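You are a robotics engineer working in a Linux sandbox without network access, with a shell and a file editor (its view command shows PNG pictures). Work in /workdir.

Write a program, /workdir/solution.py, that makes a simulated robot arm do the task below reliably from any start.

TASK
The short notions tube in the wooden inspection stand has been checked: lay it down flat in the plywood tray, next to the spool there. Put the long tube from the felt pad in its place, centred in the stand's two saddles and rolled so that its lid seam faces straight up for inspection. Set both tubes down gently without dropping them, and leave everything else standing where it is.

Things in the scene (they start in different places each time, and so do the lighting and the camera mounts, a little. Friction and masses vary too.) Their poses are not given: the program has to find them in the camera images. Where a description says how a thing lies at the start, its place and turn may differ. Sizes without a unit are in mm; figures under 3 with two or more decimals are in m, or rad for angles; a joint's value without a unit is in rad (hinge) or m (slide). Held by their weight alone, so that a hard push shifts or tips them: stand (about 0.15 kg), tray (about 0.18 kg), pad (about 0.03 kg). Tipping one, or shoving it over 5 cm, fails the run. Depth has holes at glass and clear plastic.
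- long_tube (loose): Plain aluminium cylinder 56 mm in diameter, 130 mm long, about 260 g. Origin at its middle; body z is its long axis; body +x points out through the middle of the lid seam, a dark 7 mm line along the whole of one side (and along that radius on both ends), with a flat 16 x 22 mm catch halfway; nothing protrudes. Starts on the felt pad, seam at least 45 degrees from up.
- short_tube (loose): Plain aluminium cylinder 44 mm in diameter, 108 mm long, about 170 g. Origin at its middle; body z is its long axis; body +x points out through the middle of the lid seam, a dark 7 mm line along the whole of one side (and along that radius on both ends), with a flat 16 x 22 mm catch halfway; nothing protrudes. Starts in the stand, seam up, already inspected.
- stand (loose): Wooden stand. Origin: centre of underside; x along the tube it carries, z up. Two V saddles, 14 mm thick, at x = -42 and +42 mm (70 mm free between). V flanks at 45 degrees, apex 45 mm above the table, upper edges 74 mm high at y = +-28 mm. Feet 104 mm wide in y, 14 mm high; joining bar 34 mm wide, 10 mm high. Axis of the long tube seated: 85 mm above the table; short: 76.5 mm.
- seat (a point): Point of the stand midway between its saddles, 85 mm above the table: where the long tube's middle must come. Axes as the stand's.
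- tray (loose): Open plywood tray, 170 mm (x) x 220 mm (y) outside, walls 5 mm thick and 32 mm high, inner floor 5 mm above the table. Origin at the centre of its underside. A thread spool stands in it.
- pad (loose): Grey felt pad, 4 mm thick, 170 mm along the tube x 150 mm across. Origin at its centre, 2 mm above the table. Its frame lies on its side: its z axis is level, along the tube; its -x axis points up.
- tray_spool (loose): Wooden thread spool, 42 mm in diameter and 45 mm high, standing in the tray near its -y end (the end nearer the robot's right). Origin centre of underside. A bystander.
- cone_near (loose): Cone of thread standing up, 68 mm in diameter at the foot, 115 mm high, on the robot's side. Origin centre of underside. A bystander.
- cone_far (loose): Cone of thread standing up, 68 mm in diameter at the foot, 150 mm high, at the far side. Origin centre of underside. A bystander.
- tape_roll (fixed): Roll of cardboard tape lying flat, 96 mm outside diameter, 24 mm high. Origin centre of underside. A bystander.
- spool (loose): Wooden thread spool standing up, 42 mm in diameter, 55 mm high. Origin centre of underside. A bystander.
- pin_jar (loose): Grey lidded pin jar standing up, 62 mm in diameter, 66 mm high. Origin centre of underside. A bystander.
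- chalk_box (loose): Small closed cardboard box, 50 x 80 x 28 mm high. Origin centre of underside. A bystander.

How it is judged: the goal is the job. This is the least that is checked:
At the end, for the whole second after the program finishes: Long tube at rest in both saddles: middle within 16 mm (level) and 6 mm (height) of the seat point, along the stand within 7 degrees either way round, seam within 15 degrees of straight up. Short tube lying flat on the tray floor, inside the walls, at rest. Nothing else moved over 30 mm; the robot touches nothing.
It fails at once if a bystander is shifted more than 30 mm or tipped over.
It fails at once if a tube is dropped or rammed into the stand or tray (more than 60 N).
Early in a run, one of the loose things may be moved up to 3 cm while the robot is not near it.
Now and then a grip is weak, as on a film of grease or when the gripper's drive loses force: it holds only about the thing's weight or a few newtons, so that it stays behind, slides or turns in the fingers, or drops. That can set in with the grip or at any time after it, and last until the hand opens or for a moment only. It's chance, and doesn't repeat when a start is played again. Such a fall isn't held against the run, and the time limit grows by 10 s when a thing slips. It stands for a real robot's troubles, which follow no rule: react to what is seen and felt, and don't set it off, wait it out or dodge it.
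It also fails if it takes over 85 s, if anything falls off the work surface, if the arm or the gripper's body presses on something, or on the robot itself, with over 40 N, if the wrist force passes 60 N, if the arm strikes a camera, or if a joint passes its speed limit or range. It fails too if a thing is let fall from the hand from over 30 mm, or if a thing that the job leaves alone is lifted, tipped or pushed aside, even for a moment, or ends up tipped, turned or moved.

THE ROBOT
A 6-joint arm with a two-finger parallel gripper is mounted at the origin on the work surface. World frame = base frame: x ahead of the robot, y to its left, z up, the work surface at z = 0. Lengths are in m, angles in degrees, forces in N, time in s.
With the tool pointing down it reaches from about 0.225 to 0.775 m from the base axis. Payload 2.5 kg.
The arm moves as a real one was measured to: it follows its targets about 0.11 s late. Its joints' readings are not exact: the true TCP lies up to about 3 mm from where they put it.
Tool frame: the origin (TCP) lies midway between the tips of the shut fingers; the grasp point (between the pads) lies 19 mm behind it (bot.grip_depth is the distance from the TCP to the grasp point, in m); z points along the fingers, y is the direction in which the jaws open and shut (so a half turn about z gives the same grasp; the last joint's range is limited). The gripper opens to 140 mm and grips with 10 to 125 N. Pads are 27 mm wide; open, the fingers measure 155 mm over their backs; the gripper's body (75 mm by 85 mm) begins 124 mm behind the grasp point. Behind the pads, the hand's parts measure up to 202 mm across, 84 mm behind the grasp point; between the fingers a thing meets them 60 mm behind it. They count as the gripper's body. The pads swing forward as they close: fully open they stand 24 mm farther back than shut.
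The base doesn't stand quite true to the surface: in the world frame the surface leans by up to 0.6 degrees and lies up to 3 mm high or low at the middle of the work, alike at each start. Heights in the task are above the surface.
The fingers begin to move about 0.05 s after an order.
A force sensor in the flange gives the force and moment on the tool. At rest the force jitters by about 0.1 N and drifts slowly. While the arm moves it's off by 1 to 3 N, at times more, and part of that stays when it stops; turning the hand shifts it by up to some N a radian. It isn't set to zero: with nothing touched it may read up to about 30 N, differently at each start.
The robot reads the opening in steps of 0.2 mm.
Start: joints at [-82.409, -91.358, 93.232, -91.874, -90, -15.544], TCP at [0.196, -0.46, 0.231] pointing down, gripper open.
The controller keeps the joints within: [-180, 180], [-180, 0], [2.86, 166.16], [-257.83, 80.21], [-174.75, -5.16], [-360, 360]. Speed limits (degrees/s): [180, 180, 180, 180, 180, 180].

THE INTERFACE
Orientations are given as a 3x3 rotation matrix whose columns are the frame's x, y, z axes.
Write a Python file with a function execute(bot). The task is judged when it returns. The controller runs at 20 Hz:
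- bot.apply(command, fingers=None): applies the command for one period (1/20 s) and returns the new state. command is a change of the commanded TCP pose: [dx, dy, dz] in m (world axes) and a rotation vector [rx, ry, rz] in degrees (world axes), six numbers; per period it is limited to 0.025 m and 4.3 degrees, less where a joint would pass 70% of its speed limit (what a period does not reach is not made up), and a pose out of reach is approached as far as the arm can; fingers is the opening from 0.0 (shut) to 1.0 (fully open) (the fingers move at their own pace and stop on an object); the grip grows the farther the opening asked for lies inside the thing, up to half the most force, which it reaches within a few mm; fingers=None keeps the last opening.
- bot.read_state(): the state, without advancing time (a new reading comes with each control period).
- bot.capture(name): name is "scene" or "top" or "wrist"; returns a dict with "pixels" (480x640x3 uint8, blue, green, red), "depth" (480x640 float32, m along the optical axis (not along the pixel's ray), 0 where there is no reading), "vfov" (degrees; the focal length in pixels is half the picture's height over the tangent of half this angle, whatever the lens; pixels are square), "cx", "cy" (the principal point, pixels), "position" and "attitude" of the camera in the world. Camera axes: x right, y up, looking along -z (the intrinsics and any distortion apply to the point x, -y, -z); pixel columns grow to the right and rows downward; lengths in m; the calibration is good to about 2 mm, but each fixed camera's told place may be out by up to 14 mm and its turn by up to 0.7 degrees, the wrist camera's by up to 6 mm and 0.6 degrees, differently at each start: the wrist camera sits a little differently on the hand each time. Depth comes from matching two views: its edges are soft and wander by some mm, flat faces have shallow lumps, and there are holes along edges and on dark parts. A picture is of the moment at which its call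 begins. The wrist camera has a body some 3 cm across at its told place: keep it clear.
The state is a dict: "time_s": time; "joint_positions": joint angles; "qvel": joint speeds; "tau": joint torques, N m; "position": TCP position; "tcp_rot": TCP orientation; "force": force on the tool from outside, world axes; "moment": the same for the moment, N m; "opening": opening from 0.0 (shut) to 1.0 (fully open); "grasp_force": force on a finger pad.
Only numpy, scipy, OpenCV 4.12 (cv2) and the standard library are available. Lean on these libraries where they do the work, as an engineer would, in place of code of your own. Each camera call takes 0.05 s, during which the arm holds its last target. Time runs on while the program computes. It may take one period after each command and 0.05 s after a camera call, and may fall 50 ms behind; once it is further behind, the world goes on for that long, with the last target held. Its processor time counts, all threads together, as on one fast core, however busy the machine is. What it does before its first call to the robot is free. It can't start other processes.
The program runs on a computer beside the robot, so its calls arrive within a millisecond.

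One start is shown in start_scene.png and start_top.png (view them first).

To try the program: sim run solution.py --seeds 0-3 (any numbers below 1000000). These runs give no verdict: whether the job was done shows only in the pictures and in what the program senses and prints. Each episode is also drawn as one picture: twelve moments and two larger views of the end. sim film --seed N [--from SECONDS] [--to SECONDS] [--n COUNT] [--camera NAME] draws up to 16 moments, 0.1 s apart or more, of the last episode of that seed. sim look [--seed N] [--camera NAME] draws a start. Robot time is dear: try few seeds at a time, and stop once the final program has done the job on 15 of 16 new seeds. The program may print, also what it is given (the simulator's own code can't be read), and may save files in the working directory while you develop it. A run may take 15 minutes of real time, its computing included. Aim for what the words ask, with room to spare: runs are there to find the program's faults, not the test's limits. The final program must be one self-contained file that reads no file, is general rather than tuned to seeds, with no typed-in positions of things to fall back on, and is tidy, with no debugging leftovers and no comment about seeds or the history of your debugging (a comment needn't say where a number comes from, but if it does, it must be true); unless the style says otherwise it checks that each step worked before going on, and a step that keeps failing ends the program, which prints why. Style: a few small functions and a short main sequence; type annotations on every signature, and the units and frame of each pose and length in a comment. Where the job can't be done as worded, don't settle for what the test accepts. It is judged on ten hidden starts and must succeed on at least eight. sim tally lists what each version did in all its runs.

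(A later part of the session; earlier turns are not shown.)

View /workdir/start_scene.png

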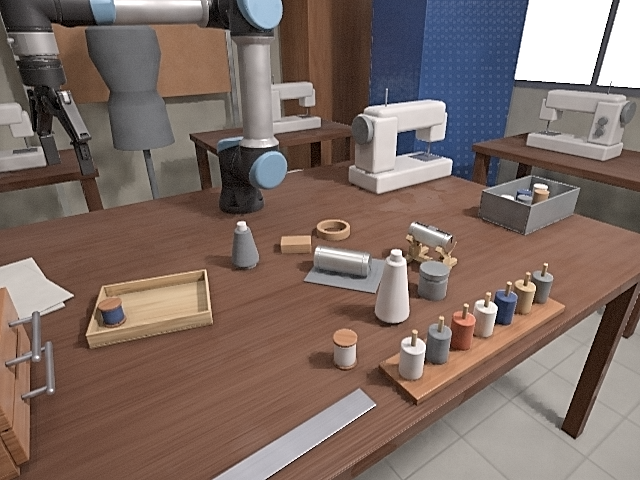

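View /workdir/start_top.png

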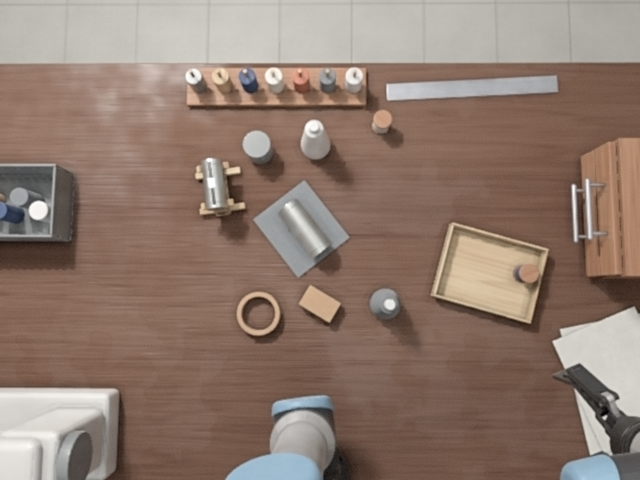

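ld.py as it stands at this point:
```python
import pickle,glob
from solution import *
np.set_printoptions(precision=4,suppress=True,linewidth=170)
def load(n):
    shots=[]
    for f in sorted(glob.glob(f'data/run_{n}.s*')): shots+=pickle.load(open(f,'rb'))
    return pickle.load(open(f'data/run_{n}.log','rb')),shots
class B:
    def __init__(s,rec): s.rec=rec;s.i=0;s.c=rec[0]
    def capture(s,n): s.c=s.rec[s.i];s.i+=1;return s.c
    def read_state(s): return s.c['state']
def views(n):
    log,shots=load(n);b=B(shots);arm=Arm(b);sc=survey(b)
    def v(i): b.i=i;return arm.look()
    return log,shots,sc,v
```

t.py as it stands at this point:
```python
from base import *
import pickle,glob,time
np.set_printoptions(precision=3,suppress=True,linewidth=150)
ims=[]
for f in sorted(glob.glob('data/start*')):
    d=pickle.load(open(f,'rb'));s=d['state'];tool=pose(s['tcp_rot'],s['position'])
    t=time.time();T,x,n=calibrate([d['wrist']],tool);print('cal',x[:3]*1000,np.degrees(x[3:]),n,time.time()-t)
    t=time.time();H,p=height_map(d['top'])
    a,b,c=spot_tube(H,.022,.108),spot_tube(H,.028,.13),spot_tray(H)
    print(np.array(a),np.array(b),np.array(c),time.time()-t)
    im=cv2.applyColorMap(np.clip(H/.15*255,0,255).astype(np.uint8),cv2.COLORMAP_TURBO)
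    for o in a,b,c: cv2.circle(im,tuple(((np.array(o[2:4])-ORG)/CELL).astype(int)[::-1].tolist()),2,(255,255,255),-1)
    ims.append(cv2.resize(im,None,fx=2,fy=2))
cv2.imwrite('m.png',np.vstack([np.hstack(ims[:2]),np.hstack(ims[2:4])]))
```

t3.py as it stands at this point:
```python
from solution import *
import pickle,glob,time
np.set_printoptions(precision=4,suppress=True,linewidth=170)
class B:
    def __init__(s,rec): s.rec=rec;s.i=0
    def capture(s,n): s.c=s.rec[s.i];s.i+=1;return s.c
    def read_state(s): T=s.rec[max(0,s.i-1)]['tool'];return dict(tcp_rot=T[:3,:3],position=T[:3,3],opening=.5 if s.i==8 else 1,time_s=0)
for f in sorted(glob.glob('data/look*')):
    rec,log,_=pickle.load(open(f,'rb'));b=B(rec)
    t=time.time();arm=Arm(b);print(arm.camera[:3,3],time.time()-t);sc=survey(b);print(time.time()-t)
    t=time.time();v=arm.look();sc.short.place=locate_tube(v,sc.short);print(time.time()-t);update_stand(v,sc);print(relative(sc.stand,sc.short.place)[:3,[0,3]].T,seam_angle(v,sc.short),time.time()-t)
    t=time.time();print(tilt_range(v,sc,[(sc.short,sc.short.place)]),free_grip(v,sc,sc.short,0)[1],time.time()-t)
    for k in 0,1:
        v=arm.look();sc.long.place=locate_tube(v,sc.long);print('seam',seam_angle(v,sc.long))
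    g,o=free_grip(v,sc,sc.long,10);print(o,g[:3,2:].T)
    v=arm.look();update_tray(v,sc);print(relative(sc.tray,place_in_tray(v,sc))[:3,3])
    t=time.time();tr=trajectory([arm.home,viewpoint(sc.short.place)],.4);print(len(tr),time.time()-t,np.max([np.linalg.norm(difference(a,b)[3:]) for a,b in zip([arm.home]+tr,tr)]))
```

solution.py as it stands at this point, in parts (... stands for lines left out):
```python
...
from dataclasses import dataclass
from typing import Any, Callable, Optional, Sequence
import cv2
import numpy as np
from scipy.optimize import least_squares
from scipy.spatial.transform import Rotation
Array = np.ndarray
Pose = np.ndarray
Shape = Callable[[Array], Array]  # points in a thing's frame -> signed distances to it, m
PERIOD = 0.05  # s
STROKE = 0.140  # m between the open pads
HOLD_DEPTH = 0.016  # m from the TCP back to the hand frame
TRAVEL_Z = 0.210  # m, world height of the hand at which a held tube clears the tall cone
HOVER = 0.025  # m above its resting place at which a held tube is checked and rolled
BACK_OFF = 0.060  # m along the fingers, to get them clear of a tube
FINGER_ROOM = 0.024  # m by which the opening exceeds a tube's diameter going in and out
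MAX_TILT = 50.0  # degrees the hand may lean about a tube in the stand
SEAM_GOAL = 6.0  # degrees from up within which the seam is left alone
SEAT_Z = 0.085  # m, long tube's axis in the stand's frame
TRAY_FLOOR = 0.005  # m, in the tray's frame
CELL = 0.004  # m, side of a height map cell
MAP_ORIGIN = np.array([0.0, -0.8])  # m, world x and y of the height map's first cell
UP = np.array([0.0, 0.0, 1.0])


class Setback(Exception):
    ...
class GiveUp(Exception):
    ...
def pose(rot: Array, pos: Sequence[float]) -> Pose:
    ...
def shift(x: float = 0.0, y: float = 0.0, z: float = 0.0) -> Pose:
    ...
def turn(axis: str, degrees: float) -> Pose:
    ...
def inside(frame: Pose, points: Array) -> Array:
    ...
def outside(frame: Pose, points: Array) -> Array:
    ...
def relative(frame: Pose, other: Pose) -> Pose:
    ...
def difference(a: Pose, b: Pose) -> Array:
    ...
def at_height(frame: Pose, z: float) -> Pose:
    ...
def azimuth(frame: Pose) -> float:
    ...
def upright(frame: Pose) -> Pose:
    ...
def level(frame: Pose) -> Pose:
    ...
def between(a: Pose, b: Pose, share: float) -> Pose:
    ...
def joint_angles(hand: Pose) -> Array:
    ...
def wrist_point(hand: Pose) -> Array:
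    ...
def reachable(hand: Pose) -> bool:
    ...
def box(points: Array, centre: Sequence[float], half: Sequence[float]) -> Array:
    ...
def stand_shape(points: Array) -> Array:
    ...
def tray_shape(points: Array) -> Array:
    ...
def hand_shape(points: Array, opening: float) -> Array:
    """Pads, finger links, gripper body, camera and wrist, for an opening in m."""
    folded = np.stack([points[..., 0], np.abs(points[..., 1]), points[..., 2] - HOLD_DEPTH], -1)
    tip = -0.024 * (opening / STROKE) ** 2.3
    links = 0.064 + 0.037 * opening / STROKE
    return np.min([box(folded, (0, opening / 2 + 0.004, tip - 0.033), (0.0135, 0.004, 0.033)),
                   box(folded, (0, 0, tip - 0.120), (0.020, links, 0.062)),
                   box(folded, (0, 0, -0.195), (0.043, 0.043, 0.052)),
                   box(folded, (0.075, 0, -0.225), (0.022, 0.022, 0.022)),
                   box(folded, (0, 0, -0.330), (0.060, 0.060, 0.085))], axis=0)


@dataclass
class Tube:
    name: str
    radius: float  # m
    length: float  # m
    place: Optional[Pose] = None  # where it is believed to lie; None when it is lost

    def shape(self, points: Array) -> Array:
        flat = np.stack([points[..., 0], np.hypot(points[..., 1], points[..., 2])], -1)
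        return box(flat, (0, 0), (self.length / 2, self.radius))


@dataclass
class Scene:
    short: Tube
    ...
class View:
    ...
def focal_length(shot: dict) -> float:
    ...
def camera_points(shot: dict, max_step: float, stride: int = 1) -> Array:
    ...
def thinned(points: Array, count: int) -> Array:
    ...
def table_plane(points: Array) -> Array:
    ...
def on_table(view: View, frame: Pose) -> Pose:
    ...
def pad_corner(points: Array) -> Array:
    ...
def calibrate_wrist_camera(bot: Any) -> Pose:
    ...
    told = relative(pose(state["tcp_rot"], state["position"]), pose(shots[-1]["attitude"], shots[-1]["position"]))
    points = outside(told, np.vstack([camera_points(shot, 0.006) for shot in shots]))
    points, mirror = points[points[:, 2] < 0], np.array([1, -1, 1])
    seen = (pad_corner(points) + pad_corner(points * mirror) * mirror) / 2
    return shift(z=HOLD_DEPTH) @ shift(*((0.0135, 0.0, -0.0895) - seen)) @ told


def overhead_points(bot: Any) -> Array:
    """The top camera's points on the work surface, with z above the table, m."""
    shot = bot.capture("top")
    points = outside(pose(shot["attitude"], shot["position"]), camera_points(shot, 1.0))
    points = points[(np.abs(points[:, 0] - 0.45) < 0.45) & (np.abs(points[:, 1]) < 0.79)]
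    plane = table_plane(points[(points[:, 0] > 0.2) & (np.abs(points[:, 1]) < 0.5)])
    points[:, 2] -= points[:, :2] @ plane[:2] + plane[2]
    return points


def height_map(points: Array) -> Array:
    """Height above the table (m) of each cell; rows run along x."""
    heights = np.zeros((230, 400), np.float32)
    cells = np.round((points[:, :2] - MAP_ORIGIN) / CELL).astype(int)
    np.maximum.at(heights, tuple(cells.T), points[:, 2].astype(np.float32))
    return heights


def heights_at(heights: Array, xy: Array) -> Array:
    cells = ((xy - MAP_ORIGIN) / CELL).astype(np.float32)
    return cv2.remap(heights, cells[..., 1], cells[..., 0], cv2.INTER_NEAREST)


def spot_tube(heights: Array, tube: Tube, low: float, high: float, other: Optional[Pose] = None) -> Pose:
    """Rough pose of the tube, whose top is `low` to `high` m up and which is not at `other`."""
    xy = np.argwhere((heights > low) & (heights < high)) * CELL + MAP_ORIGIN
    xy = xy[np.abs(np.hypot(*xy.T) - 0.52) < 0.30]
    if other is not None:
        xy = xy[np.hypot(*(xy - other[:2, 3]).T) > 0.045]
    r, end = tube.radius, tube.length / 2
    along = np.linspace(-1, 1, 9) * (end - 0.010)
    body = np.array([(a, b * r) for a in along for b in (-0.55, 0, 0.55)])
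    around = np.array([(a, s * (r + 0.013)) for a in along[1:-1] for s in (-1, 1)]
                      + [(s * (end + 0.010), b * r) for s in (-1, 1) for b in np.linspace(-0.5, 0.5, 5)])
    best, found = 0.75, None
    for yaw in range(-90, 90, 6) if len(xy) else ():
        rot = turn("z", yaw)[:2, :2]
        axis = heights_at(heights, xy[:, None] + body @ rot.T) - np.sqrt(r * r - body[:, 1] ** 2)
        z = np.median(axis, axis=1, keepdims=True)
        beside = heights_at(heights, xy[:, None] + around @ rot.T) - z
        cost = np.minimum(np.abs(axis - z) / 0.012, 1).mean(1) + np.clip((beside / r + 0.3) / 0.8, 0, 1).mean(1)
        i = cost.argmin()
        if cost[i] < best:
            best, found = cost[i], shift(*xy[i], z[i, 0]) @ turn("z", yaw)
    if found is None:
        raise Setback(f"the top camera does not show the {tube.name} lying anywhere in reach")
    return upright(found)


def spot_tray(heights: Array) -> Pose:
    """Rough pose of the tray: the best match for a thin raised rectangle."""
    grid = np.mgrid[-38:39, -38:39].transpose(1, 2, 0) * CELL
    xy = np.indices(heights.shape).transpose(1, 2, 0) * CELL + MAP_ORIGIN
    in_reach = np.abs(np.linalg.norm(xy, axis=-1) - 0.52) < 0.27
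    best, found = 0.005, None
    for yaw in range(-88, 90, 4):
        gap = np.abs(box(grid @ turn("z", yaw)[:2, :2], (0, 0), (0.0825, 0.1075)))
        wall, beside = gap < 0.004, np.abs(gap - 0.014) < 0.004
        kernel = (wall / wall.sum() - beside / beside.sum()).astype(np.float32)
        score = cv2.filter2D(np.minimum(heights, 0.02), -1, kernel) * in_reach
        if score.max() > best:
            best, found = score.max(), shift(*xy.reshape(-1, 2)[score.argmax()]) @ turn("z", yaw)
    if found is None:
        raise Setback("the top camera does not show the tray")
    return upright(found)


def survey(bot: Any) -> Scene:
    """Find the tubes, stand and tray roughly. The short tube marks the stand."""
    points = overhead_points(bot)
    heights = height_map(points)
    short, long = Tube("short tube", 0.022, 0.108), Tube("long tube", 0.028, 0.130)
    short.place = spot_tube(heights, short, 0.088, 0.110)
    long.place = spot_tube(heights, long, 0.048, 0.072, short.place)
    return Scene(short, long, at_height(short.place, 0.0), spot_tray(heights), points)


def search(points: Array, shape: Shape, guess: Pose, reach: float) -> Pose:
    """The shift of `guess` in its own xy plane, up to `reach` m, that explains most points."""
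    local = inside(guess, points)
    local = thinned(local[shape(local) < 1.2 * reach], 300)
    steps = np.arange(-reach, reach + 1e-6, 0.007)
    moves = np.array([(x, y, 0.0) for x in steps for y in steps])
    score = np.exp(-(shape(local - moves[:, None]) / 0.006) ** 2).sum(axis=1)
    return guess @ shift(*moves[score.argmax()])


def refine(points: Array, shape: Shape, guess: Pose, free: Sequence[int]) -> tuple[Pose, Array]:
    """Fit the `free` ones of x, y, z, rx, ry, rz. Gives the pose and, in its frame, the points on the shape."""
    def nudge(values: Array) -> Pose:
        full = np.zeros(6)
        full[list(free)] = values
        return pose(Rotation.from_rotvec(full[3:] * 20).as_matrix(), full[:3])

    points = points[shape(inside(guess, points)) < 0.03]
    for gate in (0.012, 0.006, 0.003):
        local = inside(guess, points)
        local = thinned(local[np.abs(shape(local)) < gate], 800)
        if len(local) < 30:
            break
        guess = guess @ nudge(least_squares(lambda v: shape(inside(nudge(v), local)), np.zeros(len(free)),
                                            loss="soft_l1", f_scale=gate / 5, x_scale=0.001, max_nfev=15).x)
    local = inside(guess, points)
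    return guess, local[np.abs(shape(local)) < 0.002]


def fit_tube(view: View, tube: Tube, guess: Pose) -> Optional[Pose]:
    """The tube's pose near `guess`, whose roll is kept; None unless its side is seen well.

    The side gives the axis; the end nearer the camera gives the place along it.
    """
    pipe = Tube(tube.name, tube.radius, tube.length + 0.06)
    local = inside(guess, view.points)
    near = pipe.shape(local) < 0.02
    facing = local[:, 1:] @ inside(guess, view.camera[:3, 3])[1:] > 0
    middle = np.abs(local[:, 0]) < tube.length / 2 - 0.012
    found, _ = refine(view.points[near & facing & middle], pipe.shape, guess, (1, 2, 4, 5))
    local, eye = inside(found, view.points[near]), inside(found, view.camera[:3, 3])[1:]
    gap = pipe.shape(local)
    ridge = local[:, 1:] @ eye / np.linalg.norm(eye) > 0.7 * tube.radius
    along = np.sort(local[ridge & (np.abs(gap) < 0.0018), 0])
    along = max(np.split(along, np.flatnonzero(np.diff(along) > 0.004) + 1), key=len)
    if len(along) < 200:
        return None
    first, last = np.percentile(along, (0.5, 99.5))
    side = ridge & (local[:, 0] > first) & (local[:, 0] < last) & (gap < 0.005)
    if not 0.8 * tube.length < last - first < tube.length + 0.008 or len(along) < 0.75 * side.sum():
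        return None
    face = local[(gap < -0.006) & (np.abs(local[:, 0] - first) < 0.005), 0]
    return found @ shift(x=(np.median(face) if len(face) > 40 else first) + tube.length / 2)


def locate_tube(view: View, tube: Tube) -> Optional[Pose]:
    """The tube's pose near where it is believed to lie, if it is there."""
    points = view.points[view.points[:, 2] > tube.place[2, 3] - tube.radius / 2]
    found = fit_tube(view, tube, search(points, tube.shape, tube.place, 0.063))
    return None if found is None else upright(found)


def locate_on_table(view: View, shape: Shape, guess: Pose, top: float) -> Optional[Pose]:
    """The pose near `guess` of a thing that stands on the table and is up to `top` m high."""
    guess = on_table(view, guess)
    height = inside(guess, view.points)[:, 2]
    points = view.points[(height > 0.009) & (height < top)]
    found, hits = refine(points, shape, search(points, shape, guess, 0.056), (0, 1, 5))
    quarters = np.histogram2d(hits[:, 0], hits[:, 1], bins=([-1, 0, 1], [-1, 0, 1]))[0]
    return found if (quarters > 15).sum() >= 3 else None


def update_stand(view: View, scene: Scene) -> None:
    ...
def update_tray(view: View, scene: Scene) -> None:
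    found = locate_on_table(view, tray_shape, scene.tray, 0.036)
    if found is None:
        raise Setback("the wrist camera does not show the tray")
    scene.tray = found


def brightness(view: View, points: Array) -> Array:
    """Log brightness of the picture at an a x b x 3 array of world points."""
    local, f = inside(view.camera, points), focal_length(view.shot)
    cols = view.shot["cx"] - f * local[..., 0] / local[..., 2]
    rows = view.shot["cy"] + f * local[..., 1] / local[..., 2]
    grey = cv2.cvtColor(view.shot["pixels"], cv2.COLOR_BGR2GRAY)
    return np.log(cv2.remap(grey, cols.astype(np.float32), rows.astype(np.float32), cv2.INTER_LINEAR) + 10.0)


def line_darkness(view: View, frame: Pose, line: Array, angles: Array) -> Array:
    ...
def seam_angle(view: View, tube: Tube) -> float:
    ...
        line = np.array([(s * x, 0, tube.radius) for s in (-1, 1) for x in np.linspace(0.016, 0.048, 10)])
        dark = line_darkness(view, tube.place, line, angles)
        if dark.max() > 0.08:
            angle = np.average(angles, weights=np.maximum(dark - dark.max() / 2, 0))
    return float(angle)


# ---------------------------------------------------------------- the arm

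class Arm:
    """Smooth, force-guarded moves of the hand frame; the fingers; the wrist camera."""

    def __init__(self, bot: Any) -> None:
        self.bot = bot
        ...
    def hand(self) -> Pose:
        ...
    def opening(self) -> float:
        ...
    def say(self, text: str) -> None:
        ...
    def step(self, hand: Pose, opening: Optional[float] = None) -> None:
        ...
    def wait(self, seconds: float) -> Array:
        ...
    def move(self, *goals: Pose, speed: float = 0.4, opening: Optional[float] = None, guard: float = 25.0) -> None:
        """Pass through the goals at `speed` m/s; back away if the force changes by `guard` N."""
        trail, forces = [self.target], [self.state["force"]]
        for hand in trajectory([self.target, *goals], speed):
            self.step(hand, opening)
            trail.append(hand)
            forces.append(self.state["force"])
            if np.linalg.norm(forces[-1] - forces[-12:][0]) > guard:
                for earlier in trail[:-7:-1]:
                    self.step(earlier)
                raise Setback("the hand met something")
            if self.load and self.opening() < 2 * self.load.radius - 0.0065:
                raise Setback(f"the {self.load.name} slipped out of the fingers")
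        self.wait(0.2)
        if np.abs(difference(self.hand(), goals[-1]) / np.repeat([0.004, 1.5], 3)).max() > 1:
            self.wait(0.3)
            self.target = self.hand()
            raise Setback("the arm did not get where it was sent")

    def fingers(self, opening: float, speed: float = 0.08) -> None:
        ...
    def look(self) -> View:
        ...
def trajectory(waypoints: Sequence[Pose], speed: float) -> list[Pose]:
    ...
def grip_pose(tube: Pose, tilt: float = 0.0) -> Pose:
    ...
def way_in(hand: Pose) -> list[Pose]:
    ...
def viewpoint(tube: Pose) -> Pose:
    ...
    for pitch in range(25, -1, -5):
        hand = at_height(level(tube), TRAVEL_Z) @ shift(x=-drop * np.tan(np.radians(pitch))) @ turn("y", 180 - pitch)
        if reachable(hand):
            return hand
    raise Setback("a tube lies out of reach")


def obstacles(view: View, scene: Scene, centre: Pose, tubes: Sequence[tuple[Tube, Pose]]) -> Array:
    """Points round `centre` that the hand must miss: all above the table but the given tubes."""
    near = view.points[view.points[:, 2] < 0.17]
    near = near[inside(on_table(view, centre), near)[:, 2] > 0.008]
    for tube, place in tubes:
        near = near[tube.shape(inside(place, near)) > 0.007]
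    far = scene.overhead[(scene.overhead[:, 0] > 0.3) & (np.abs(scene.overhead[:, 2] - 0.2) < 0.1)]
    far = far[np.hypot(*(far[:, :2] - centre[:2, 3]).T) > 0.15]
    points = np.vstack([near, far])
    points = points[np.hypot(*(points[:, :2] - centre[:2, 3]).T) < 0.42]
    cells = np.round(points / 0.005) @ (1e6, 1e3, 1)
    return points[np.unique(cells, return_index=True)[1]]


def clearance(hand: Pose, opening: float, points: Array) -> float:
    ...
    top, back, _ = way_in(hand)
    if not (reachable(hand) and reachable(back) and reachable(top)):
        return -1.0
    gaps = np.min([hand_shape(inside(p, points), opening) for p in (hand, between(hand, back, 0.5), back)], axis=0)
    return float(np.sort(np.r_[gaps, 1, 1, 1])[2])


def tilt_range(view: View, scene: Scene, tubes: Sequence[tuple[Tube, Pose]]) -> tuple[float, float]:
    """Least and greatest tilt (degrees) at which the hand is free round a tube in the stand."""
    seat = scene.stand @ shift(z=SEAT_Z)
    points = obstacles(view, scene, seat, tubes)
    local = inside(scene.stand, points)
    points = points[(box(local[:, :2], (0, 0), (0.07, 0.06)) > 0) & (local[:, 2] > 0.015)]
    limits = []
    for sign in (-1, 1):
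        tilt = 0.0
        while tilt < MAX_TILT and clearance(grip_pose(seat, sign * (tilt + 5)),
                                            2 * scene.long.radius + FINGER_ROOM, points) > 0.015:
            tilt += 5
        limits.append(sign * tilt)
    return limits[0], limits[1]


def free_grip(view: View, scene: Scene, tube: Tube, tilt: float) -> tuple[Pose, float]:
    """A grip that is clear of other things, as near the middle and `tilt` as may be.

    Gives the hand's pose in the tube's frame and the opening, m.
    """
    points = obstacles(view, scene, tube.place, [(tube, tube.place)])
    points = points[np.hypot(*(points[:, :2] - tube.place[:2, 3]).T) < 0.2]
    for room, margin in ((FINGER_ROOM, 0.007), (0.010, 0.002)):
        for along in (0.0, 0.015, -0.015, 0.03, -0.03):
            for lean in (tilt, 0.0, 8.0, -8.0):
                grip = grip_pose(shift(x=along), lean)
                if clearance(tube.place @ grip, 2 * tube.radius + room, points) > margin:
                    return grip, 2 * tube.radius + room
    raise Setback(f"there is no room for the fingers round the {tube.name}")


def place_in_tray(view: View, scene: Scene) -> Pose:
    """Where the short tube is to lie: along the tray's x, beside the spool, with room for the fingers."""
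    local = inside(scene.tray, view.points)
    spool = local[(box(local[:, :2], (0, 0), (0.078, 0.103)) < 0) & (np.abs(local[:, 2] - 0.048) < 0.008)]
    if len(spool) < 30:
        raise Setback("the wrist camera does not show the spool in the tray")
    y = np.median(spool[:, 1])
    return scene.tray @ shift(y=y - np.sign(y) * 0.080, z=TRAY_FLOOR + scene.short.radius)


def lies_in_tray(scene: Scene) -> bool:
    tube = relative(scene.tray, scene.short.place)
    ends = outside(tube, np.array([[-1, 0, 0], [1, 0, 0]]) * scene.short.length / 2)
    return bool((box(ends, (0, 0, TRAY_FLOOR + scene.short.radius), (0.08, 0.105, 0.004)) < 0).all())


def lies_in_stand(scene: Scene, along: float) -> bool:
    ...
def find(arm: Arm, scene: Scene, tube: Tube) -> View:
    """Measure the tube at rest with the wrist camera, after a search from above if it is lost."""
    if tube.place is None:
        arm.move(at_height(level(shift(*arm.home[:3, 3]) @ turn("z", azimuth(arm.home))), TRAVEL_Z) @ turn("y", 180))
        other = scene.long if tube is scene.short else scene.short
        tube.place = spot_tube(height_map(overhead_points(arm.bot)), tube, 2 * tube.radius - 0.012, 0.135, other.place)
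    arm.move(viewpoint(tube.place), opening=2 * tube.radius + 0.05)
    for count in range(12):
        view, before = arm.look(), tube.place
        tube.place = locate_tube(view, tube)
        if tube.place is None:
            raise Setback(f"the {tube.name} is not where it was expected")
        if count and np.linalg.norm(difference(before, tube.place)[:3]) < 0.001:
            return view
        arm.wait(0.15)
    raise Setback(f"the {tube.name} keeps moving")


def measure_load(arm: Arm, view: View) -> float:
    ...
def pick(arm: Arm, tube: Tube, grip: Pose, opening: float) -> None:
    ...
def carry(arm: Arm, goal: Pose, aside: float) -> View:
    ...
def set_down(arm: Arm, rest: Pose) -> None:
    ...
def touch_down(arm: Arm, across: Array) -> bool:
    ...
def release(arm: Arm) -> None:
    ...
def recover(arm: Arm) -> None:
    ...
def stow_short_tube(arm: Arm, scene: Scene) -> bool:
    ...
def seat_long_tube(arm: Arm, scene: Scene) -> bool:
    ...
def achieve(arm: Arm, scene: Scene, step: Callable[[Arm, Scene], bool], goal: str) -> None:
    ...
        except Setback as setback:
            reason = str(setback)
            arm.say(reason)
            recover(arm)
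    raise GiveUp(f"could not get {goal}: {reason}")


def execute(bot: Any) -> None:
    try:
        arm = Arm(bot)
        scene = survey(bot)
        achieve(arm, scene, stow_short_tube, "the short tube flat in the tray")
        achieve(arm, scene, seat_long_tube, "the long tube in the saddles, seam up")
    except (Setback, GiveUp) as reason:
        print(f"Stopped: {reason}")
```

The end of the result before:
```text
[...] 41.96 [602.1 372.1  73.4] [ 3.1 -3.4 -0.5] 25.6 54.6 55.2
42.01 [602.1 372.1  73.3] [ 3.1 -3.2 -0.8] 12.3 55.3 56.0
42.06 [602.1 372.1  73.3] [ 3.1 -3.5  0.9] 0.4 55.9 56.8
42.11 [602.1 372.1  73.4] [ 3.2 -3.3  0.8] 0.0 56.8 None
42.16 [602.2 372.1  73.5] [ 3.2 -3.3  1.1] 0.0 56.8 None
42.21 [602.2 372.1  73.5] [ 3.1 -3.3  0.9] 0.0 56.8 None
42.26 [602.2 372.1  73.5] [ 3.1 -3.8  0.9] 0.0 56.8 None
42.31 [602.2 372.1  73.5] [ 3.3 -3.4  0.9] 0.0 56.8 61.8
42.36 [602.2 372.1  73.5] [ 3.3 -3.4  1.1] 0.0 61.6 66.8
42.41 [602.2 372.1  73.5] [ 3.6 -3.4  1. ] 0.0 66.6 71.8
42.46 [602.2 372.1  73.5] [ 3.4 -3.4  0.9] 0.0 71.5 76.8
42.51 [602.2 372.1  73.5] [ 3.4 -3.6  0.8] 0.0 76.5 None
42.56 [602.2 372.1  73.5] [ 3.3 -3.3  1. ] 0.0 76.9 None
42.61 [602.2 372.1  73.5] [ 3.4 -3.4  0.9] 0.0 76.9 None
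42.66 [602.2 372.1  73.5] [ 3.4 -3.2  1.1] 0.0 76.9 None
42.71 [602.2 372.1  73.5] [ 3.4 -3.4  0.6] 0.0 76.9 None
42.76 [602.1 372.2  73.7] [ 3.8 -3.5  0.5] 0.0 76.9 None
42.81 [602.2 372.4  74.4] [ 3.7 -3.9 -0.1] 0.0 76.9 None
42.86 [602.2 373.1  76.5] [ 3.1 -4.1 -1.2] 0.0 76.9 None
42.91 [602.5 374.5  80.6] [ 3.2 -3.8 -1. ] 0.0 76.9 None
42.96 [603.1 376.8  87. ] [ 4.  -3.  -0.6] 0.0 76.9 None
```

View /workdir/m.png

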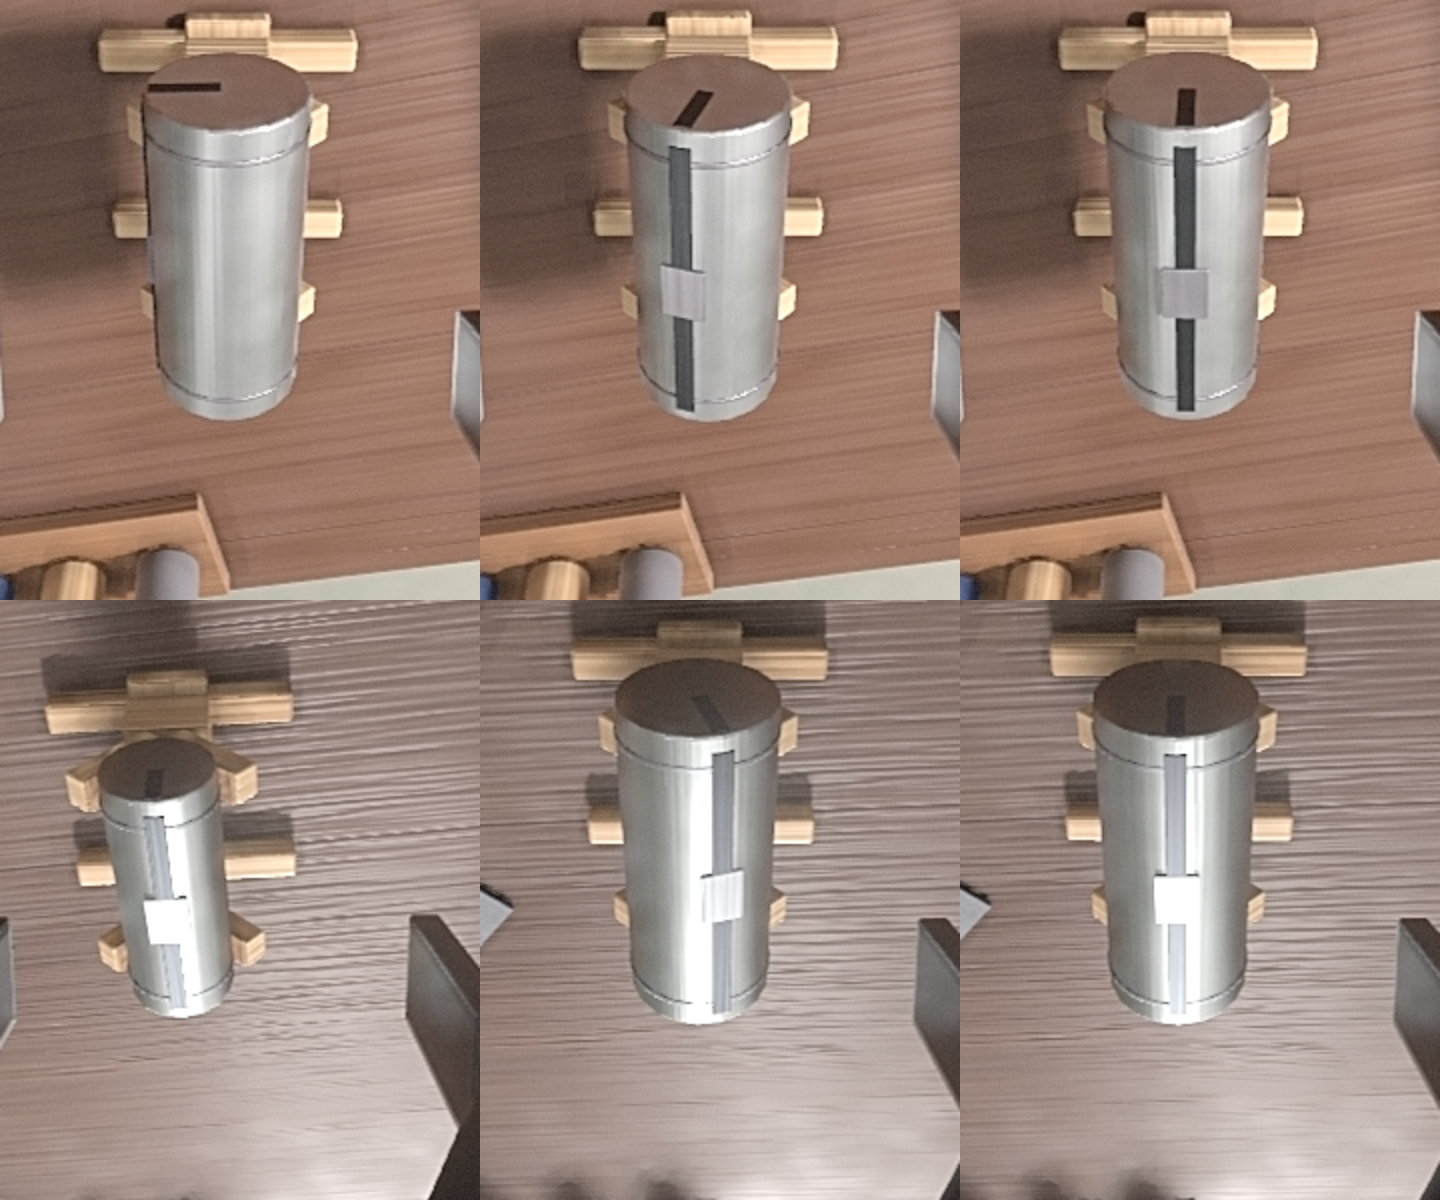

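```bash
cd /workdir; python3 - <<'E'
from ld import *
for n in (64444,60379):
  log,shots,sc,v=views(n)
  for i,s in enumerate(shots):
    if s['state']['grasp_force']>10 and s['state']['time_s']>20:
        V=v(i);T=fit_tube(V,sc.long,V.hand@turn('y',180))
        q=outside(relative(V.hand,V.camera),camera_points(s,.006));q=q[(np.abs(q[:,2]+.045)<.01)&(np.abs(q[:,1])<.04)&(q[:,0]>0.003)&(q[:,0]<.011)&(np.abs(q[:,1])>.022)]
        print(round(s['state']['time_s'],1),relative(V.hand,T)[:3,[0,3]].T.ravel(),V.hand[:3,2].round(2),np.median(q[q[:,1]>0,1]).round(4),np.median(q[q[:,1]<0,1]).round(4),s['state']['force'].round(1))
E
```

```text
23.7 [-1.     -0.0026 -0.0001  0.     -0.0002  0.0004] [-0.05  0.25 -0.97] 0.0266 -0.0266 [ 3.8 -3.5  5.6]
24.5 [-1.     -0.0033 -0.0017 -0.     -0.0002  0.0005] [-0.05  0.25 -0.97] 0.0268 -0.0263 [ 4.3 -2.8 -2.8]
26.9 [-1.     -0.0045 -0.0016 -0.     -0.0002  0.0005] [-0.  0. -1.] 0.0265 -0.0265 [ 4.  -3.8 -2. ]
28.7 [-1.     -0.0019 -0.0017  0.     -0.0001  0.0006] [-0.07 -0.34 -0.94] 0.0269 -0.0265 [ 3.7 -2.9 -1.1]
30.9 [-1.     -0.0027  0.0013  0.0001 -0.0001  0.0006] [-0.07 -0.34 -0.94] 0.0268 -0.0264 [ 3.6 -3.2  1.1]
37.7 [-1.     -0.0014 -0.0011  0.0007 -0.0007  0.001 ] [ 0.15  0.75 -0.64] 0.0266 -0.0263 [ 3.  -3.8  5.9]
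38.5 [-1.     -0.     -0.0023  0.0007 -0.0007  0.0011] [ 0.15  0.75 -0.64] 0.0266 -0.0265 [ 4.1 -3.6 -3.8]
40.0 [-1.     -0.0034 -0.0023  0.0007 -0.0005  0.0011] [-0.07 -0.33 -0.94] 0.0266 -0.0264 [ 2.8 -3.9 -0.9]
41.8 [-1.     -0.0025  0.0011  0.0008 -0.0007  0.0011] [-0.07 -0.33 -0.94] 0.0267 -0.0266 [ 3.3 -2.7  1.3]
48.1 [-1.     -0.0043  0.0013  0.0005 -0.0003  0.0006] [ 0.03  0.15 -0.99] 0.0266 -0.0264 [ 2.6 -3.9  5.1]
48.9 [-1.     -0.0044  0.0009  0.0005 -0.0004  0.0008] [ 0.03  0.14 -0.99] 0.0267 -0.0264 [ 3.4 -3.2 -2.3]
49.7 [-1.     -0.0053  0.0001  0.0001 -0.0003  0.0008] [-0.03 -0.14 -0.99] 0.0267 -0.0266 [ 4.  -3.6 -1.5]
51.9 [-1.     -0.0008  0.002   0.0001 -0.0003  0.0007] [-0.03 -0.14 -0.99] 0.0268 -0.0264 [ 3.9 -3.  -0.1]
23.4 [-1.      0.0015 -0.0009  0.0002 -0.      0.0008] [ 0.16 -0.2  -0.97] 0.0269 -0.0265 [-7.8 -7.2  1.1]
24.3 [-1.      0.0013 -0.0004  0.0003 -0.      0.0009] [ 0.16 -0.2  -0.97] 0.0266 -0.0265 [-8.  -7.8 -7.2]
26.6 [-1.     -0.0001 -0.0006  0.0003 -0.0001  0.0008] [-0. -0. -1.] 0.0267 -0.0268 [-9.4 -5.  -7.5]
28.3 [-1.     -0.0012  0.001   0.0003 -0.0002  0.0008] [ 0.03  0.77 -0.64] 0.0269 -0.0267 [ -8.7  -8.2 -10.4]
30.8 [-1.      0.0015 -0.0043  0.0006 -0.0002  0.0008] [ 0.03  0.77 -0.64] 0.0268 -0.0268 [-8.3 -6.2 -8.3]
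37.3 [-1.      0.0008  0.0016  0.     -0.      0.0007] [-0.01 -0.15 -0.99] 0.0268 -0.0266 [-11.2  -3.3   2.8]
38.1 [-1.     -0.0015 -0.0008  0.0001 -0.      0.0007] [-0.01 -0.15 -0.99] 0.0268 -0.0266 [-9.4 -3.7 -6.8]
38.9 [-1.     -0.0002 -0.0017  0.0001 -0.0001  0.0007] [ 0.    0.15 -0.99] 0.0269 -0.0267 [-9.1 -5.8 -7.1]
41.2 [-1.      0.001  -0.0023  0.0001 -0.0001  0.0007] [ 0.    0.15 -0.99] 0.0268 -0.0266 [-8.5 -5.1 -4.7]
```

```bash
cd /workdir; python3 - <<'E'
s=open('solution.py').read()
def cut(a,b,new):
    global s
    i=s.index(a);j=s.index(b,i);s=s[:i]+new+s[j:]
def rep(a,b):
    global s
    assert a in s,a
    s=s.replace(a,b)
rep("    place: Optional[Pose] = None  # where it is believed to lie; None when it is lost\n","    place: Optional[Pose] = None  # where it is believed to lie, or last lay\n")
rep('''(self.length / 2, self.radius))
''','''(self.length / 2, self.radius))

    def ends(self, frame: Pose) -> Array:
        """The middles of the two ends (m) with the tube at `frame`."""
        return outside(frame, np.array([[-0.5, 0, 0], [0.5, 0, 0]]) * self.length)
''')
cut("def overhead_points","def height_map",'''def above_table(points: Array) -> Array:
    """Those of the points that the height map covers, with z made the height above the table, m."""
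    points = points[(np.abs(points[:, 0] - 0.45) < 0.45) & (np.abs(points[:, 1]) < 0.79)]
    plane = table_plane(points)
    points[:, 2] -= points[:, :2] @ plane[:2] + plane[2]
    return points


def overhead_points(bot: Any) -> Array:
    """The top camera's points, with z above the table, m."""
    shot = bot.capture("top")
    return above_table(outside(pose(shot["attitude"], shot["position"]), camera_points(shot, 1.0)))


''')
rep("other: Optional[Pose] = None) -> Pose:","other: Optional[Pose]) -> Optional[Pose]:")
rep("best, found = 0.75, None","best, found = 0.5, None")
rep('''    if found is None:
        raise Setback(f"the top camera does not show the {tube.name} lying anywhere in reach")
    return upright(found)
''','''    return found
''')
rep('shift(*xy[i], z[i, 0]) @ turn("z", yaw)','upright(shift(*xy[i], z[i, 0]) @ turn("z", yaw))')
rep("def spot_tray(heights: Array) -> Pose:","def spot_tray(heights: Array) -> Optional[Pose]:")
rep('''shift(*xy.reshape(-1, 2)[score.argmax()]) @ turn("z", yaw)
    if found is None:
        raise Setback("the top camera does not show the tray")
    return upright(found)
''','''upright(shift(*xy.reshape(-1, 2)[score.argmax()]) @ turn("z", yaw))
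    return found
''')
cut("def survey","def refine",'''def survey(bot: Any) -> Scene:
    """Find the tubes, stand and tray roughly. The short tube marks the stand."""
    short, long = Tube("short tube", 0.022, 0.108), Tube("long tube", 0.028, 0.130)
    for _ in range(3):
        points = overhead_points(bot)
        heights = height_map(points)
        short.place = spot_tube(heights, short, 0.088, 0.110, None)
        long.place = spot_tube(heights, long, 0.048, 0.072, short.place)
        tray = spot_tray(heights)
        if all(found is not None for found in (short.place, long.place, tray)):
            return Scene(short, long, at_height(short.place, 0.0), tray, points)
    raise GiveUp("the top camera does not show both tubes and the tray")


def search(points: Array, shape: Shape, guess: Pose) -> Pose:
    """The shift (up to 56 mm) and slight turn of `guess` in its xy plane that explains most points."""
    local = inside(guess, points)
    local = thinned(local[shape(local) < 0.07], 200)
    moves = np.mgrid[-8:9, -8:9, :1].reshape(3, -1).T * 0.007
    turns = [turn("z", yaw) for yaw in (-8, 0, 8)]
    score = [np.exp(-(shape(inside(t, local) - moves[:, None]) / 0.006) ** 2).sum(axis=1) for t in turns]
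    i, j = np.unravel_index(np.argmax(score), np.shape(score))
    return guess @ turns[i] @ shift(*moves[j])


''')
rep("tube.place, 0.063)","tube.place)");rep("guess, 0.056)","guess)")
cut("def brightness","# ---------------------------------------------------------------- the arm",'''def colours(view: View, points: Array) -> Array:
    """The picture's log blue, green and red at an a x b x 3 array of world points (m)."""
    local, f = inside(view.camera, points), focal_length(view.shot)
    cols = (view.shot["cx"] - f * local[..., 0] / local[..., 2]).astype(np.float32)
    rows = (view.shot["cy"] + f * local[..., 1] / local[..., 2]).astype(np.float32)
    return np.log(cv2.remap(view.shot["pixels"], cols, rows, cv2.INTER_LINEAR) + 10.0)


def line_contrast(view: View, frame: Pose, line: Array, angles: Array) -> Array:
    """How far a 7 mm line stands out from both its borders when rolled by each angle.

    `line` holds points (m) in the xz plane of the tube's `frame`; angles are degrees about its x.
    Glare can make the dark seam the brighter, so that counts too, but for less.
    """
    rolls = Rotation.from_euler("x", angles[:, None], degrees=True).as_matrix().transpose(0, 2, 1)
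    left, *middle, right = [colours(view, outside(frame, (line + (0, y, 0)) @ rolls))
                            for y in (-0.0055, -0.0025, 0.0, 0.0025, 0.0055)]
    middle = np.mean(middle, axis=0)
    darker = (np.minimum(left, right) - middle).mean(axis=1).max(axis=1)
    brighter = (middle - np.maximum(left, right)).mean(axis=1).max(axis=1)
    return np.maximum(np.maximum(darker, 0.3 * brighter), 0)


def seam_angle(view: View, tube: Tube) -> Optional[float]:
    """Degrees about the tube's x axis from up to the seam, read on its near end and side."""
    angles = np.arange(-180.0, 180.0)
    radius = np.array([(-tube.length / 2, 0, r * tube.radius) for r in np.linspace(0.25, 0.85, 12)])
    side = np.array([(s * x, 0, tube.radius) for s in (-1, 1) for x in np.linspace(0.016, 0.048, 10)])
    on_end = np.mean([line_contrast(view, tube.place @ shift(x=x), radius, angles) for x in (-0.001, 0, 0.001)], axis=0)
    on_side = line_contrast(view, tube.place, side, angles) * (np.abs(angles) < 55)
    score = on_end + np.minimum(on_side, 3 * on_end.max())
    if on_end.max() < 0.025:
        return None
    offsets = (angles - angles[score.argmax()] + 180) % 360 - 180
    weights = np.maximum(score - score.max() / 2, 0) * (np.abs(offsets) < 15)
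    return float(angles[score.argmax()] + np.average(offsets, weights=weights))


''')
rep('''            if self.load and self.opening() < 2 * self.load.radius - 0.0065:
''','''            if self.load and not self.grips(self.load):
''')
rep('''    def say(''','''    def grips(self, tube: Tube) -> bool:
        """Whether the opening fits the tube; at full force it reads about 3 mm less than the diameter."""
        return -0.0065 < self.opening() - 2 * tube.radius < 0.004

    def say(''')
cut("    tube = relative(scene.tray, scene.short.place)","    return bool((box(ends","    ends = scene.short.ends(relative(scene.tray, scene.short.place))\n")
cut("def find(","def execute",'''def spot_again(arm: Arm, scene: Scene, tube: Tube, view: View) -> Pose:
    """Rough pose of a tube gone astray: from the view, or else from above with the arm drawn aside."""
    where = (2 * tube.radius - 0.012, 0.135, (scene.long if tube is scene.short else scene.short).place)
    found = spot_tube(height_map(above_table(view.points)), tube, *where)
    if found is None:
        arm.move(grip_pose(shift(*arm.home[:2, 3], TRAVEL_Z) @ turn("z", azimuth(arm.home))))
        found = spot_tube(height_map(overhead_points(arm.bot)), tube, *where)
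    if found is None:
        raise Setback(f"no camera shows the {tube.name} lying anywhere in reach")
    return found


def find(arm: Arm, scene: Scene, tube: Tube) -> View:
    """Measure the tube with the wrist camera until two looks agree that it is at rest."""
    before = None
    for _ in range(12):
        if before is None:
            arm.move(viewpoint(tube.place), opening=2 * tube.radius + 0.05)
        view = arm.look()
        seen = locate_tube(view, tube)
        tube.place = spot_again(arm, scene, tube, view) if seen is None else seen
        if seen is not None and before is not None and np.linalg.norm(difference(before, seen)[:3]) < 0.0012:
            return view
        before = seen
        arm.wait(0.1)
    raise Setback(f"the {tube.name} is not seen at rest")


def measure_load(arm: Arm, view: View) -> float:
    """Update the load's pose in the hand; gives how far its ends have moved in the fingers, m."""
    tube, before = arm.load, arm.held
    for slide, pitch in ((0, 0), (0.012, 0), (0.025, 0), (0.008, 18), (0.008, -18), (0.008, 36), (0.008, -36)):
        found = fit_tube(view, tube, view.hand @ shift(z=slide) @ turn("y", pitch) @ before)
        if found is not None and abs(relative(view.hand, found)[1, 3]) < 0.004:
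            arm.held = relative(view.hand, found)
            return float(np.linalg.norm(tube.ends(arm.held) - tube.ends(before), axis=1).max())
    raise Setback(f"the {tube.name} is not seen in the hand")


def pick(arm: Arm, tube: Tube, grip: Pose, opening: float) -> None:
    """Take the tube by `grip` (the hand in the tube's frame; opening in m) and lift it a little."""
    top, back, _ = way_in(tube.place @ grip)
    arm.move(top, back, speed=0.3, opening=opening)
    seen = fit_tube(arm.look(), tube, tube.place)
    if seen is None or np.linalg.norm(difference(tube.place, seen)[:3]) > 0.008:
        raise Setback(f"the {tube.name} has moved")
    tube.place = upright(seen)
    arm.move(tube.place @ grip @ shift(z=-0.04), tube.place @ grip, speed=0.15, guard=10.0)
    arm.fingers(2 * tube.radius - 0.010, speed=0.07)
    if not arm.grips(tube) or arm.state["grasp_force"] < 15:
        raise Setback(f"no firm grip on the {tube.name}")
    arm.load, arm.held = tube, np.linalg.inv(grip)
    arm.move(shift(z=HOVER) @ arm.target, speed=0.1)
    if measure_load(arm, arm.look()) > 0.005:
        raise Setback(f"the {tube.name} slid in the fingers")


def carry(arm: Arm, goal: Pose, aside: float) -> View:
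    """Carry the load at travel height to `aside` m short of the frame `goal`, and look at it."""
    side = np.sign(inside(goal, arm.target[:3, 3])[1])
    over = at_height(grip_pose(level(goal) @ shift(y=side * aside)), TRAVEL_Z)
    arm.move(at_height(arm.target, TRAVEL_Z + 0.01), over, speed=0.28)
    view = arm.look()
    measure_load(arm, view)
    return view


def holding(arm: Arm, place: Pose) -> Pose:
    """The hand pose that has the load at `place`."""
    hand = place @ np.linalg.inv(arm.held)
    if not reachable(hand):
        raise Setback(f"the {arm.load.name} cannot be set down flat as it lies in the fingers")
    return hand


def bring_over(arm: Arm, rest: Pose) -> None:
    """Bring the load to hover over the pose `rest`, from above if it is at travel height."""
    hover = holding(arm, shift(z=HOVER) @ rest)
    above = [at_height(hover, TRAVEL_Z)] if arm.target[2, 3] > TRAVEL_Z - 0.01 else []
    arm.move(*above, hover, speed=0.22, guard=12.0)


def set_down(arm: Arm, rest: Pose) -> None:
    """Lower the load from just above the pose `rest` until it is borne, let go and withdraw."""
    tube, felt = arm.load, False
    for _ in range(4):
        measure_load(arm, arm.look())
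        gap = (tube.ends(arm.hand() @ arm.held) - tube.ends(rest))[:, 2].max()  # m, of the higher end
        arm.say(f"DBG felt {felt} gap {gap:.4f} held {arm.held[:3, 3].round(4)} {arm.held[2,0]:.3f}")
        if gap < (0.006 if felt else 0.002):
            tube.place = upright(rest)
            release(arm)
            return
        arm.move(holding(arm, shift(z=0.004) @ rest), speed=0.06, guard=10.0)
        felt = touch_down(arm)
    raise GiveUp(f"the {tube.name} does not come down flat")


def touch_down(arm: Arm) -> bool:
    """Creep down by up to 9 mm; True once the load is felt to be borne."""
    free = arm.wait(0.15)
    for _ in range(36):
        arm.step(shift(z=-0.00025) @ arm.target)
        if arm.state["force"][2] - free[2] > 2.5:
            arm.step(at_height(arm.target, arm.hand()[2, 3] - 0.0001))
            arm.wait(0.15)
            return True
    arm.wait(0.15)
    return False


def release(arm: Arm) -> None:
    """Open the fingers gently and withdraw to travel height."""
    width = arm.opening()
    if arm.state["grasp_force"] > 0.5 or arm.load:
        arm.fingers(width + 0.004, speed=0.02)
        arm.fingers(width + FINGER_ROOM, speed=0.12)
    arm.load = None
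    if arm.target[2, 3] < TRAVEL_Z - BACK_OFF:
        arm.move(*way_in(arm.target)[1::-1], speed=0.3)
    else:
        arm.move(at_height(arm.target, TRAVEL_Z))


def recover(arm: Arm) -> None:
    """Get back to travel height with the hand empty; a tube still held goes back where it lay."""
    arm.wait(0.2)
    tube = arm.load
    if tube and arm.grips(tube):
        if np.linalg.norm(difference(arm.target, tube.place)[:3]) > 0.06:
            carry(arm, tube.place, 0.0)
            bring_over(arm, tube.place)
        set_down(arm, tube.place)
        return
    if tube:
        tube.place = shift(*arm.hand()[:2, 3], tube.place[2, 3]) @ pose(level(upright(arm.hand()))[:3, :3], (0, 0, 0))
    release(arm)


# ---------------------------------------------------------------- the job

def stow_short_tube(arm: Arm, scene: Scene) -> bool:
    """True if the short tube is seen lying in the tray; else moves it there."""
    tube = scene.short
    view = find(arm, scene, tube)
    if box(inside(scene.tray, tube.place[:3, 3]), (0, 0, 0), (0.10, 0.12, 0.055)) < 0:
        update_tray(view, scene)
        if lies_in_tray(scene):
            return True
    elif box(inside(scene.stand, tube.place[:3, 3]), (0, 0, 0.076), (0.07, 0.07, 0.012)) < 0:
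        update_stand(view, scene)
    pick(arm, tube, *free_grip(view, scene, tube, 0.0))
    view = carry(arm, scene.tray, 0.0)
    update_tray(view, scene)
    rest = place_in_tray(view, scene)
    bring_over(arm, rest)
    set_down(arm, rest)
    return False


def seat_long_tube(arm: Arm, scene: Scene) -> bool:
    """True if the long tube is seen seated with its seam up; else gets it nearer to that."""
    tube = scene.long
    view = find(arm, scene, tube)
    seam = seam_angle(view, tube)
    arm.say("the seam is out of sight" if seam is None else f"the seam is {seam:.0f} degrees from up")
    seam = 90.0 if seam is None else seam  # any good roll brings it into new light
    if np.linalg.norm(difference(scene.stand, tube.place)[:2]) < 0.06:
        update_stand(view, scene)
    arm.say(f"DBG {relative(scene.stand, tube.place)[:3,3].round(4)} stand {scene.stand[:2,3].round(4)} {np.degrees(scene.stand[1,0]):.1f}")
    if lies_in_stand(scene, 0.007) and abs(seam) < SEAM_GOAL:
        return True
    if lies_in_stand(scene, 0.03):
        low, high = tilt_range(view, scene, tube)
        tilt = np.clip(np.clip(seam / 2, low + seam, high + seam), low, high)
        off_centre = relative(scene.stand, tube.place)[0, 3]
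        along = np.clip(off_centre, -SADDLE_ROOM, SADDLE_ROOM) - off_centre
        pick(arm, tube, grip_pose(shift(x=along), tilt), 2 * tube.radius + FINGER_ROOM)
        seat = tube.place @ shift(x=-off_centre)
    else:
        grip, opening = free_grip(view, scene, tube, np.clip(seam / 2, -15, 15))
        tilt = np.degrees(np.arctan2(grip[1, 2], -grip[2, 2]))
        pick(arm, tube, grip, opening)
        view = carry(arm, scene.stand, 0.11)
        update_stand(view, scene)
        low, high = tilt_range(view, scene, tube)
        seat = scene.stand @ shift(z=SEAT_Z)
    arm.say(f"DBG tilt {tilt:.0f} range {low} {high}")
    fingers_at = np.linalg.inv(arm.held)[0, 3]  # m along the tube
    rest = (seat @ shift(x=np.clip(fingers_at, -SADDLE_ROOM, SADDLE_ROOM) - fingers_at)
            @ turn("x", np.clip(tilt - seam, low, high) - tilt))
    bring_over(arm, rest)
    set_down(arm, rest)
    return False


def achieve(arm: Arm, scene: Scene, step: Callable[[Arm, Scene], bool], goal: str) -> None:
    """Repeat the step until it sees its goal met, recovering from setbacks."""
    reason, upset = "it did not stay as it was set down", False
    for _ in range(10):
        try:
            if upset:
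                recover(arm)
            upset = False
            if step(arm, scene):
                arm.say(f"checked: {goal}")
                return
        except Setback as setback:
            reason, upset = str(setback), True
            arm.say(reason)
    raise GiveUp(f"could not get {goal}: {reason}")


''')
rep("except (Setback, GiveUp) as","except GiveUp as")
rep("SEAT_Z = 0.085 ","SADDLE_ROOM = 0.012  # m along the stand from its middle within which the fingers miss the saddles\nSEAT_Z = 0.085 ")
rep("def obstacles(view: View, scene: Scene, centre: Pose, tubes: Sequence[tuple[Tube, Pose]]) -> Array:","def obstacles(view: View, scene: Scene, centre: Pose, tube: Tube) -> Array:")
rep("but the given tubes.","but the tube.")
rep('''    for tube, place in tubes:
        near = near[tube.shape(inside(place, near)) > 0.007]
''','''    near = near[tube.shape(inside(tube.place, near)) > 0.007]
''')
rep("scene: Scene, tubes: Sequence[tuple[Tube, Pose]]) -> tuple[float, float]","scene: Scene, tube: Tube) -> tuple[float, float]")
rep("seat, tubes)","seat, tube)");rep("tube.place, [(tube, tube.place)])","tube.place, tube)");rep("2 * scene.long.radius + FINGER_ROOM, points","2 * tube.radius + FINGER_ROOM, points")
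rep("    return scene.tray @ shift(y=y - np.sign(y) * 0.080, z","    return scene.tray @ shift(y=np.clip(y - np.sign(y) * 0.080, -0.04, 0.04), z")
open('solution.py','w').write(s)
E
sed -i 's/\[(sc.short,sc.short.place)\]/sc.short/' t3.py; python3 t3.py | grep -E "seam|^ \[|^\(" ; cat > t4.py <<'E'
from ld import *
import solution,re
for n in (64444,60379):
  log,shots,sc,v=views(n)
  for i,s in enumerate(shots):
    if i>3 and s['state']['grasp_force']<1 and s['state']['opening']>.66 and s['state']['time_s']>20:
        V=v(i);H=height_map(above_table(V.points))
        g=spot_tube(H,sc.long,.044,.135,None);g2=spot_tube(H,sc.long,.044,.135,g);g3=spot_tube(H,sc.short,.032,.135,g)
        sc.long.place=g;sc.long.place=locate_tube(V,sc.long)
        print(round(s['state']['time_s'],1),g[:3,3],sc.long.place[:3,3],seam_angle(V,sc.long),g2 is None or g2[:3,3],g3 is None or g3[:3,3])
for f in sorted(glob.glob('data/start*')):
    d=pickle.load(open(f,'rb'));b=B([d['top']]*4);sc=survey(b);H=height_map(sc.overhead)
    H2=H.copy()
    for t in sc.short,sc.long:
        i,j=((t.place[:2,3]-MAP_ORIGIN)/CELL).astype(int);H2[i-22:i+22,j-18:j+18]=0
    print([None if g is None else g[:3,3] for g in (spot_tube(H,sc.long,.044,.135,sc.short.place),spot_tube(H,sc.short,.032,.135,sc.long.place),spot_tube(H2,sc.long,.044,.135,None),spot_tube(H2,sc.short,.032,.135,None))])
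E
python3 t4.py
```

```text
 [-0.0017  0.0002  0.0767]] -3.6201274537173367 0.16265225410461426
(-50.0, 50.0) 0.068 0.05875992774963379
seam -83.14329683951733
seam -83.40440519914127
 [ 0.      0.      0.    ]]
 [ 0.0067  0.      0.0768]] -1.7841646211679223 0.1448194980621338
(-50.0, 25.0) 0.068 0.05469179153442383
seam -53.74404413034399
seam -56.06466325107492
 [ 0.      0.      0.    ]]
 [ 0.0023 -0.0002  0.0764]] -0.6944608568857815 0.17522048950195312
(-20.0, 50.0) 0.068 0.05349397659301758
seam 122.3094922131577
seam 122.84383243098833
 [ 0.      0.      0.    ]]
 [ 0.0032 -0.0006  0.0764]] -2.1430650712900294 0.16141247749328613
(-50.0, 50.0) 0.068 0.06965446472167969
seam -53.150097342611645
seam -52.70017038272461
 [ 0.      0.      0.    ]]
20.4 [0.628  0.068  0.0327] [0.6282 0.0671 0.0323] 124.70334063377675 True [ 0.668  -0.092   0.0444]
20.6 [0.628  0.068  0.0328] [0.6277 0.0667 0.0324] 122.08694718492325 True [ 0.648  -0.084   0.0448]
34.1 [0.592  0.38   0.0854] [0.5995 0.3772 0.0877] 88.4833134610262 True [0.636  0.368  0.0915]
34.3 [0.6    0.376  0.0856] [0.5995 0.3775 0.0879] 87.53657849193809 True True
45.0 [0.604  0.376  0.0857] [0.6011 0.3762 0.088 ] 17.505729350602625 True True
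45.2 [0.6    0.376  0.0857] [0.601  0.3762 0.088 ] 17.219722120259746 True True
54.8 [0.596  0.376  0.0859] [0.5999 0.3756 0.088 ] 0.26903848458973334 True True
55.0 [0.6    0.376  0.0858] [0.5999 0.3759 0.088 ] 1.3078740765449102 True True
20.2 [0.54   0.112  0.0328] [0.545  0.116  0.0329] -83.46752918772064 True True
20.4 [0.54   0.112  0.0327] [0.5453 0.1162 0.033 ] -85.44864608990694 True [0.576  0.14   0.0384]
34.1 [0.464  0.32   0.0856] [0.4657 0.3181 0.0882] -18.264469320139757 True True
34.3 [0.456  0.32   0.0854] [0.4656 0.3185 0.0882] -17.47008865859968 True [0.504  0.316  0.0917]
43.9 [0.468 0.316 0.086] [0.4677 0.3179 0.0883] -2.575143064267967 True True
44.1 [0.46   0.32   0.0858] [0.4677 0.3179 0.0881] -2.8641724101923303 True [0.508  0.316  0.0917]
[array([0.54  , 0.14  , 0.0339]), array([0.46  , 0.336 , 0.0768]), array([0.16  , 0.628 , 0.0465]), array([0.408 , 0.    , 0.0113])]
[array([0.596 , 0.316 , 0.0336]), array([ 0.504 , -0.296 ,  0.0758]), array([0.172 , 0.584 , 0.0462]), array([0.176 , 0.592 , 0.0503])]
[array([0.628 , 0.06  , 0.0332]), array([0.604 , 0.368 , 0.0775]), array([0.164 , 0.612 , 0.0474]), array([0.412, 0.004, 0.01 ])]
[array([ 0.576 , -0.276 ,  0.0323]), array([ 0.472 , -0.032 ,  0.0768]), array([0.164 , 0.612 , 0.0477]), array([ 0.328 , -0.004 ,  0.0096])]
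[array([0.56  , 0.36  , 0.0338]), array([ 0.6   , -0.28  ,  0.0785]), array([0.164 , 0.58  , 0.0456]), array([0.16  , 0.592 , 0.0516])]
```

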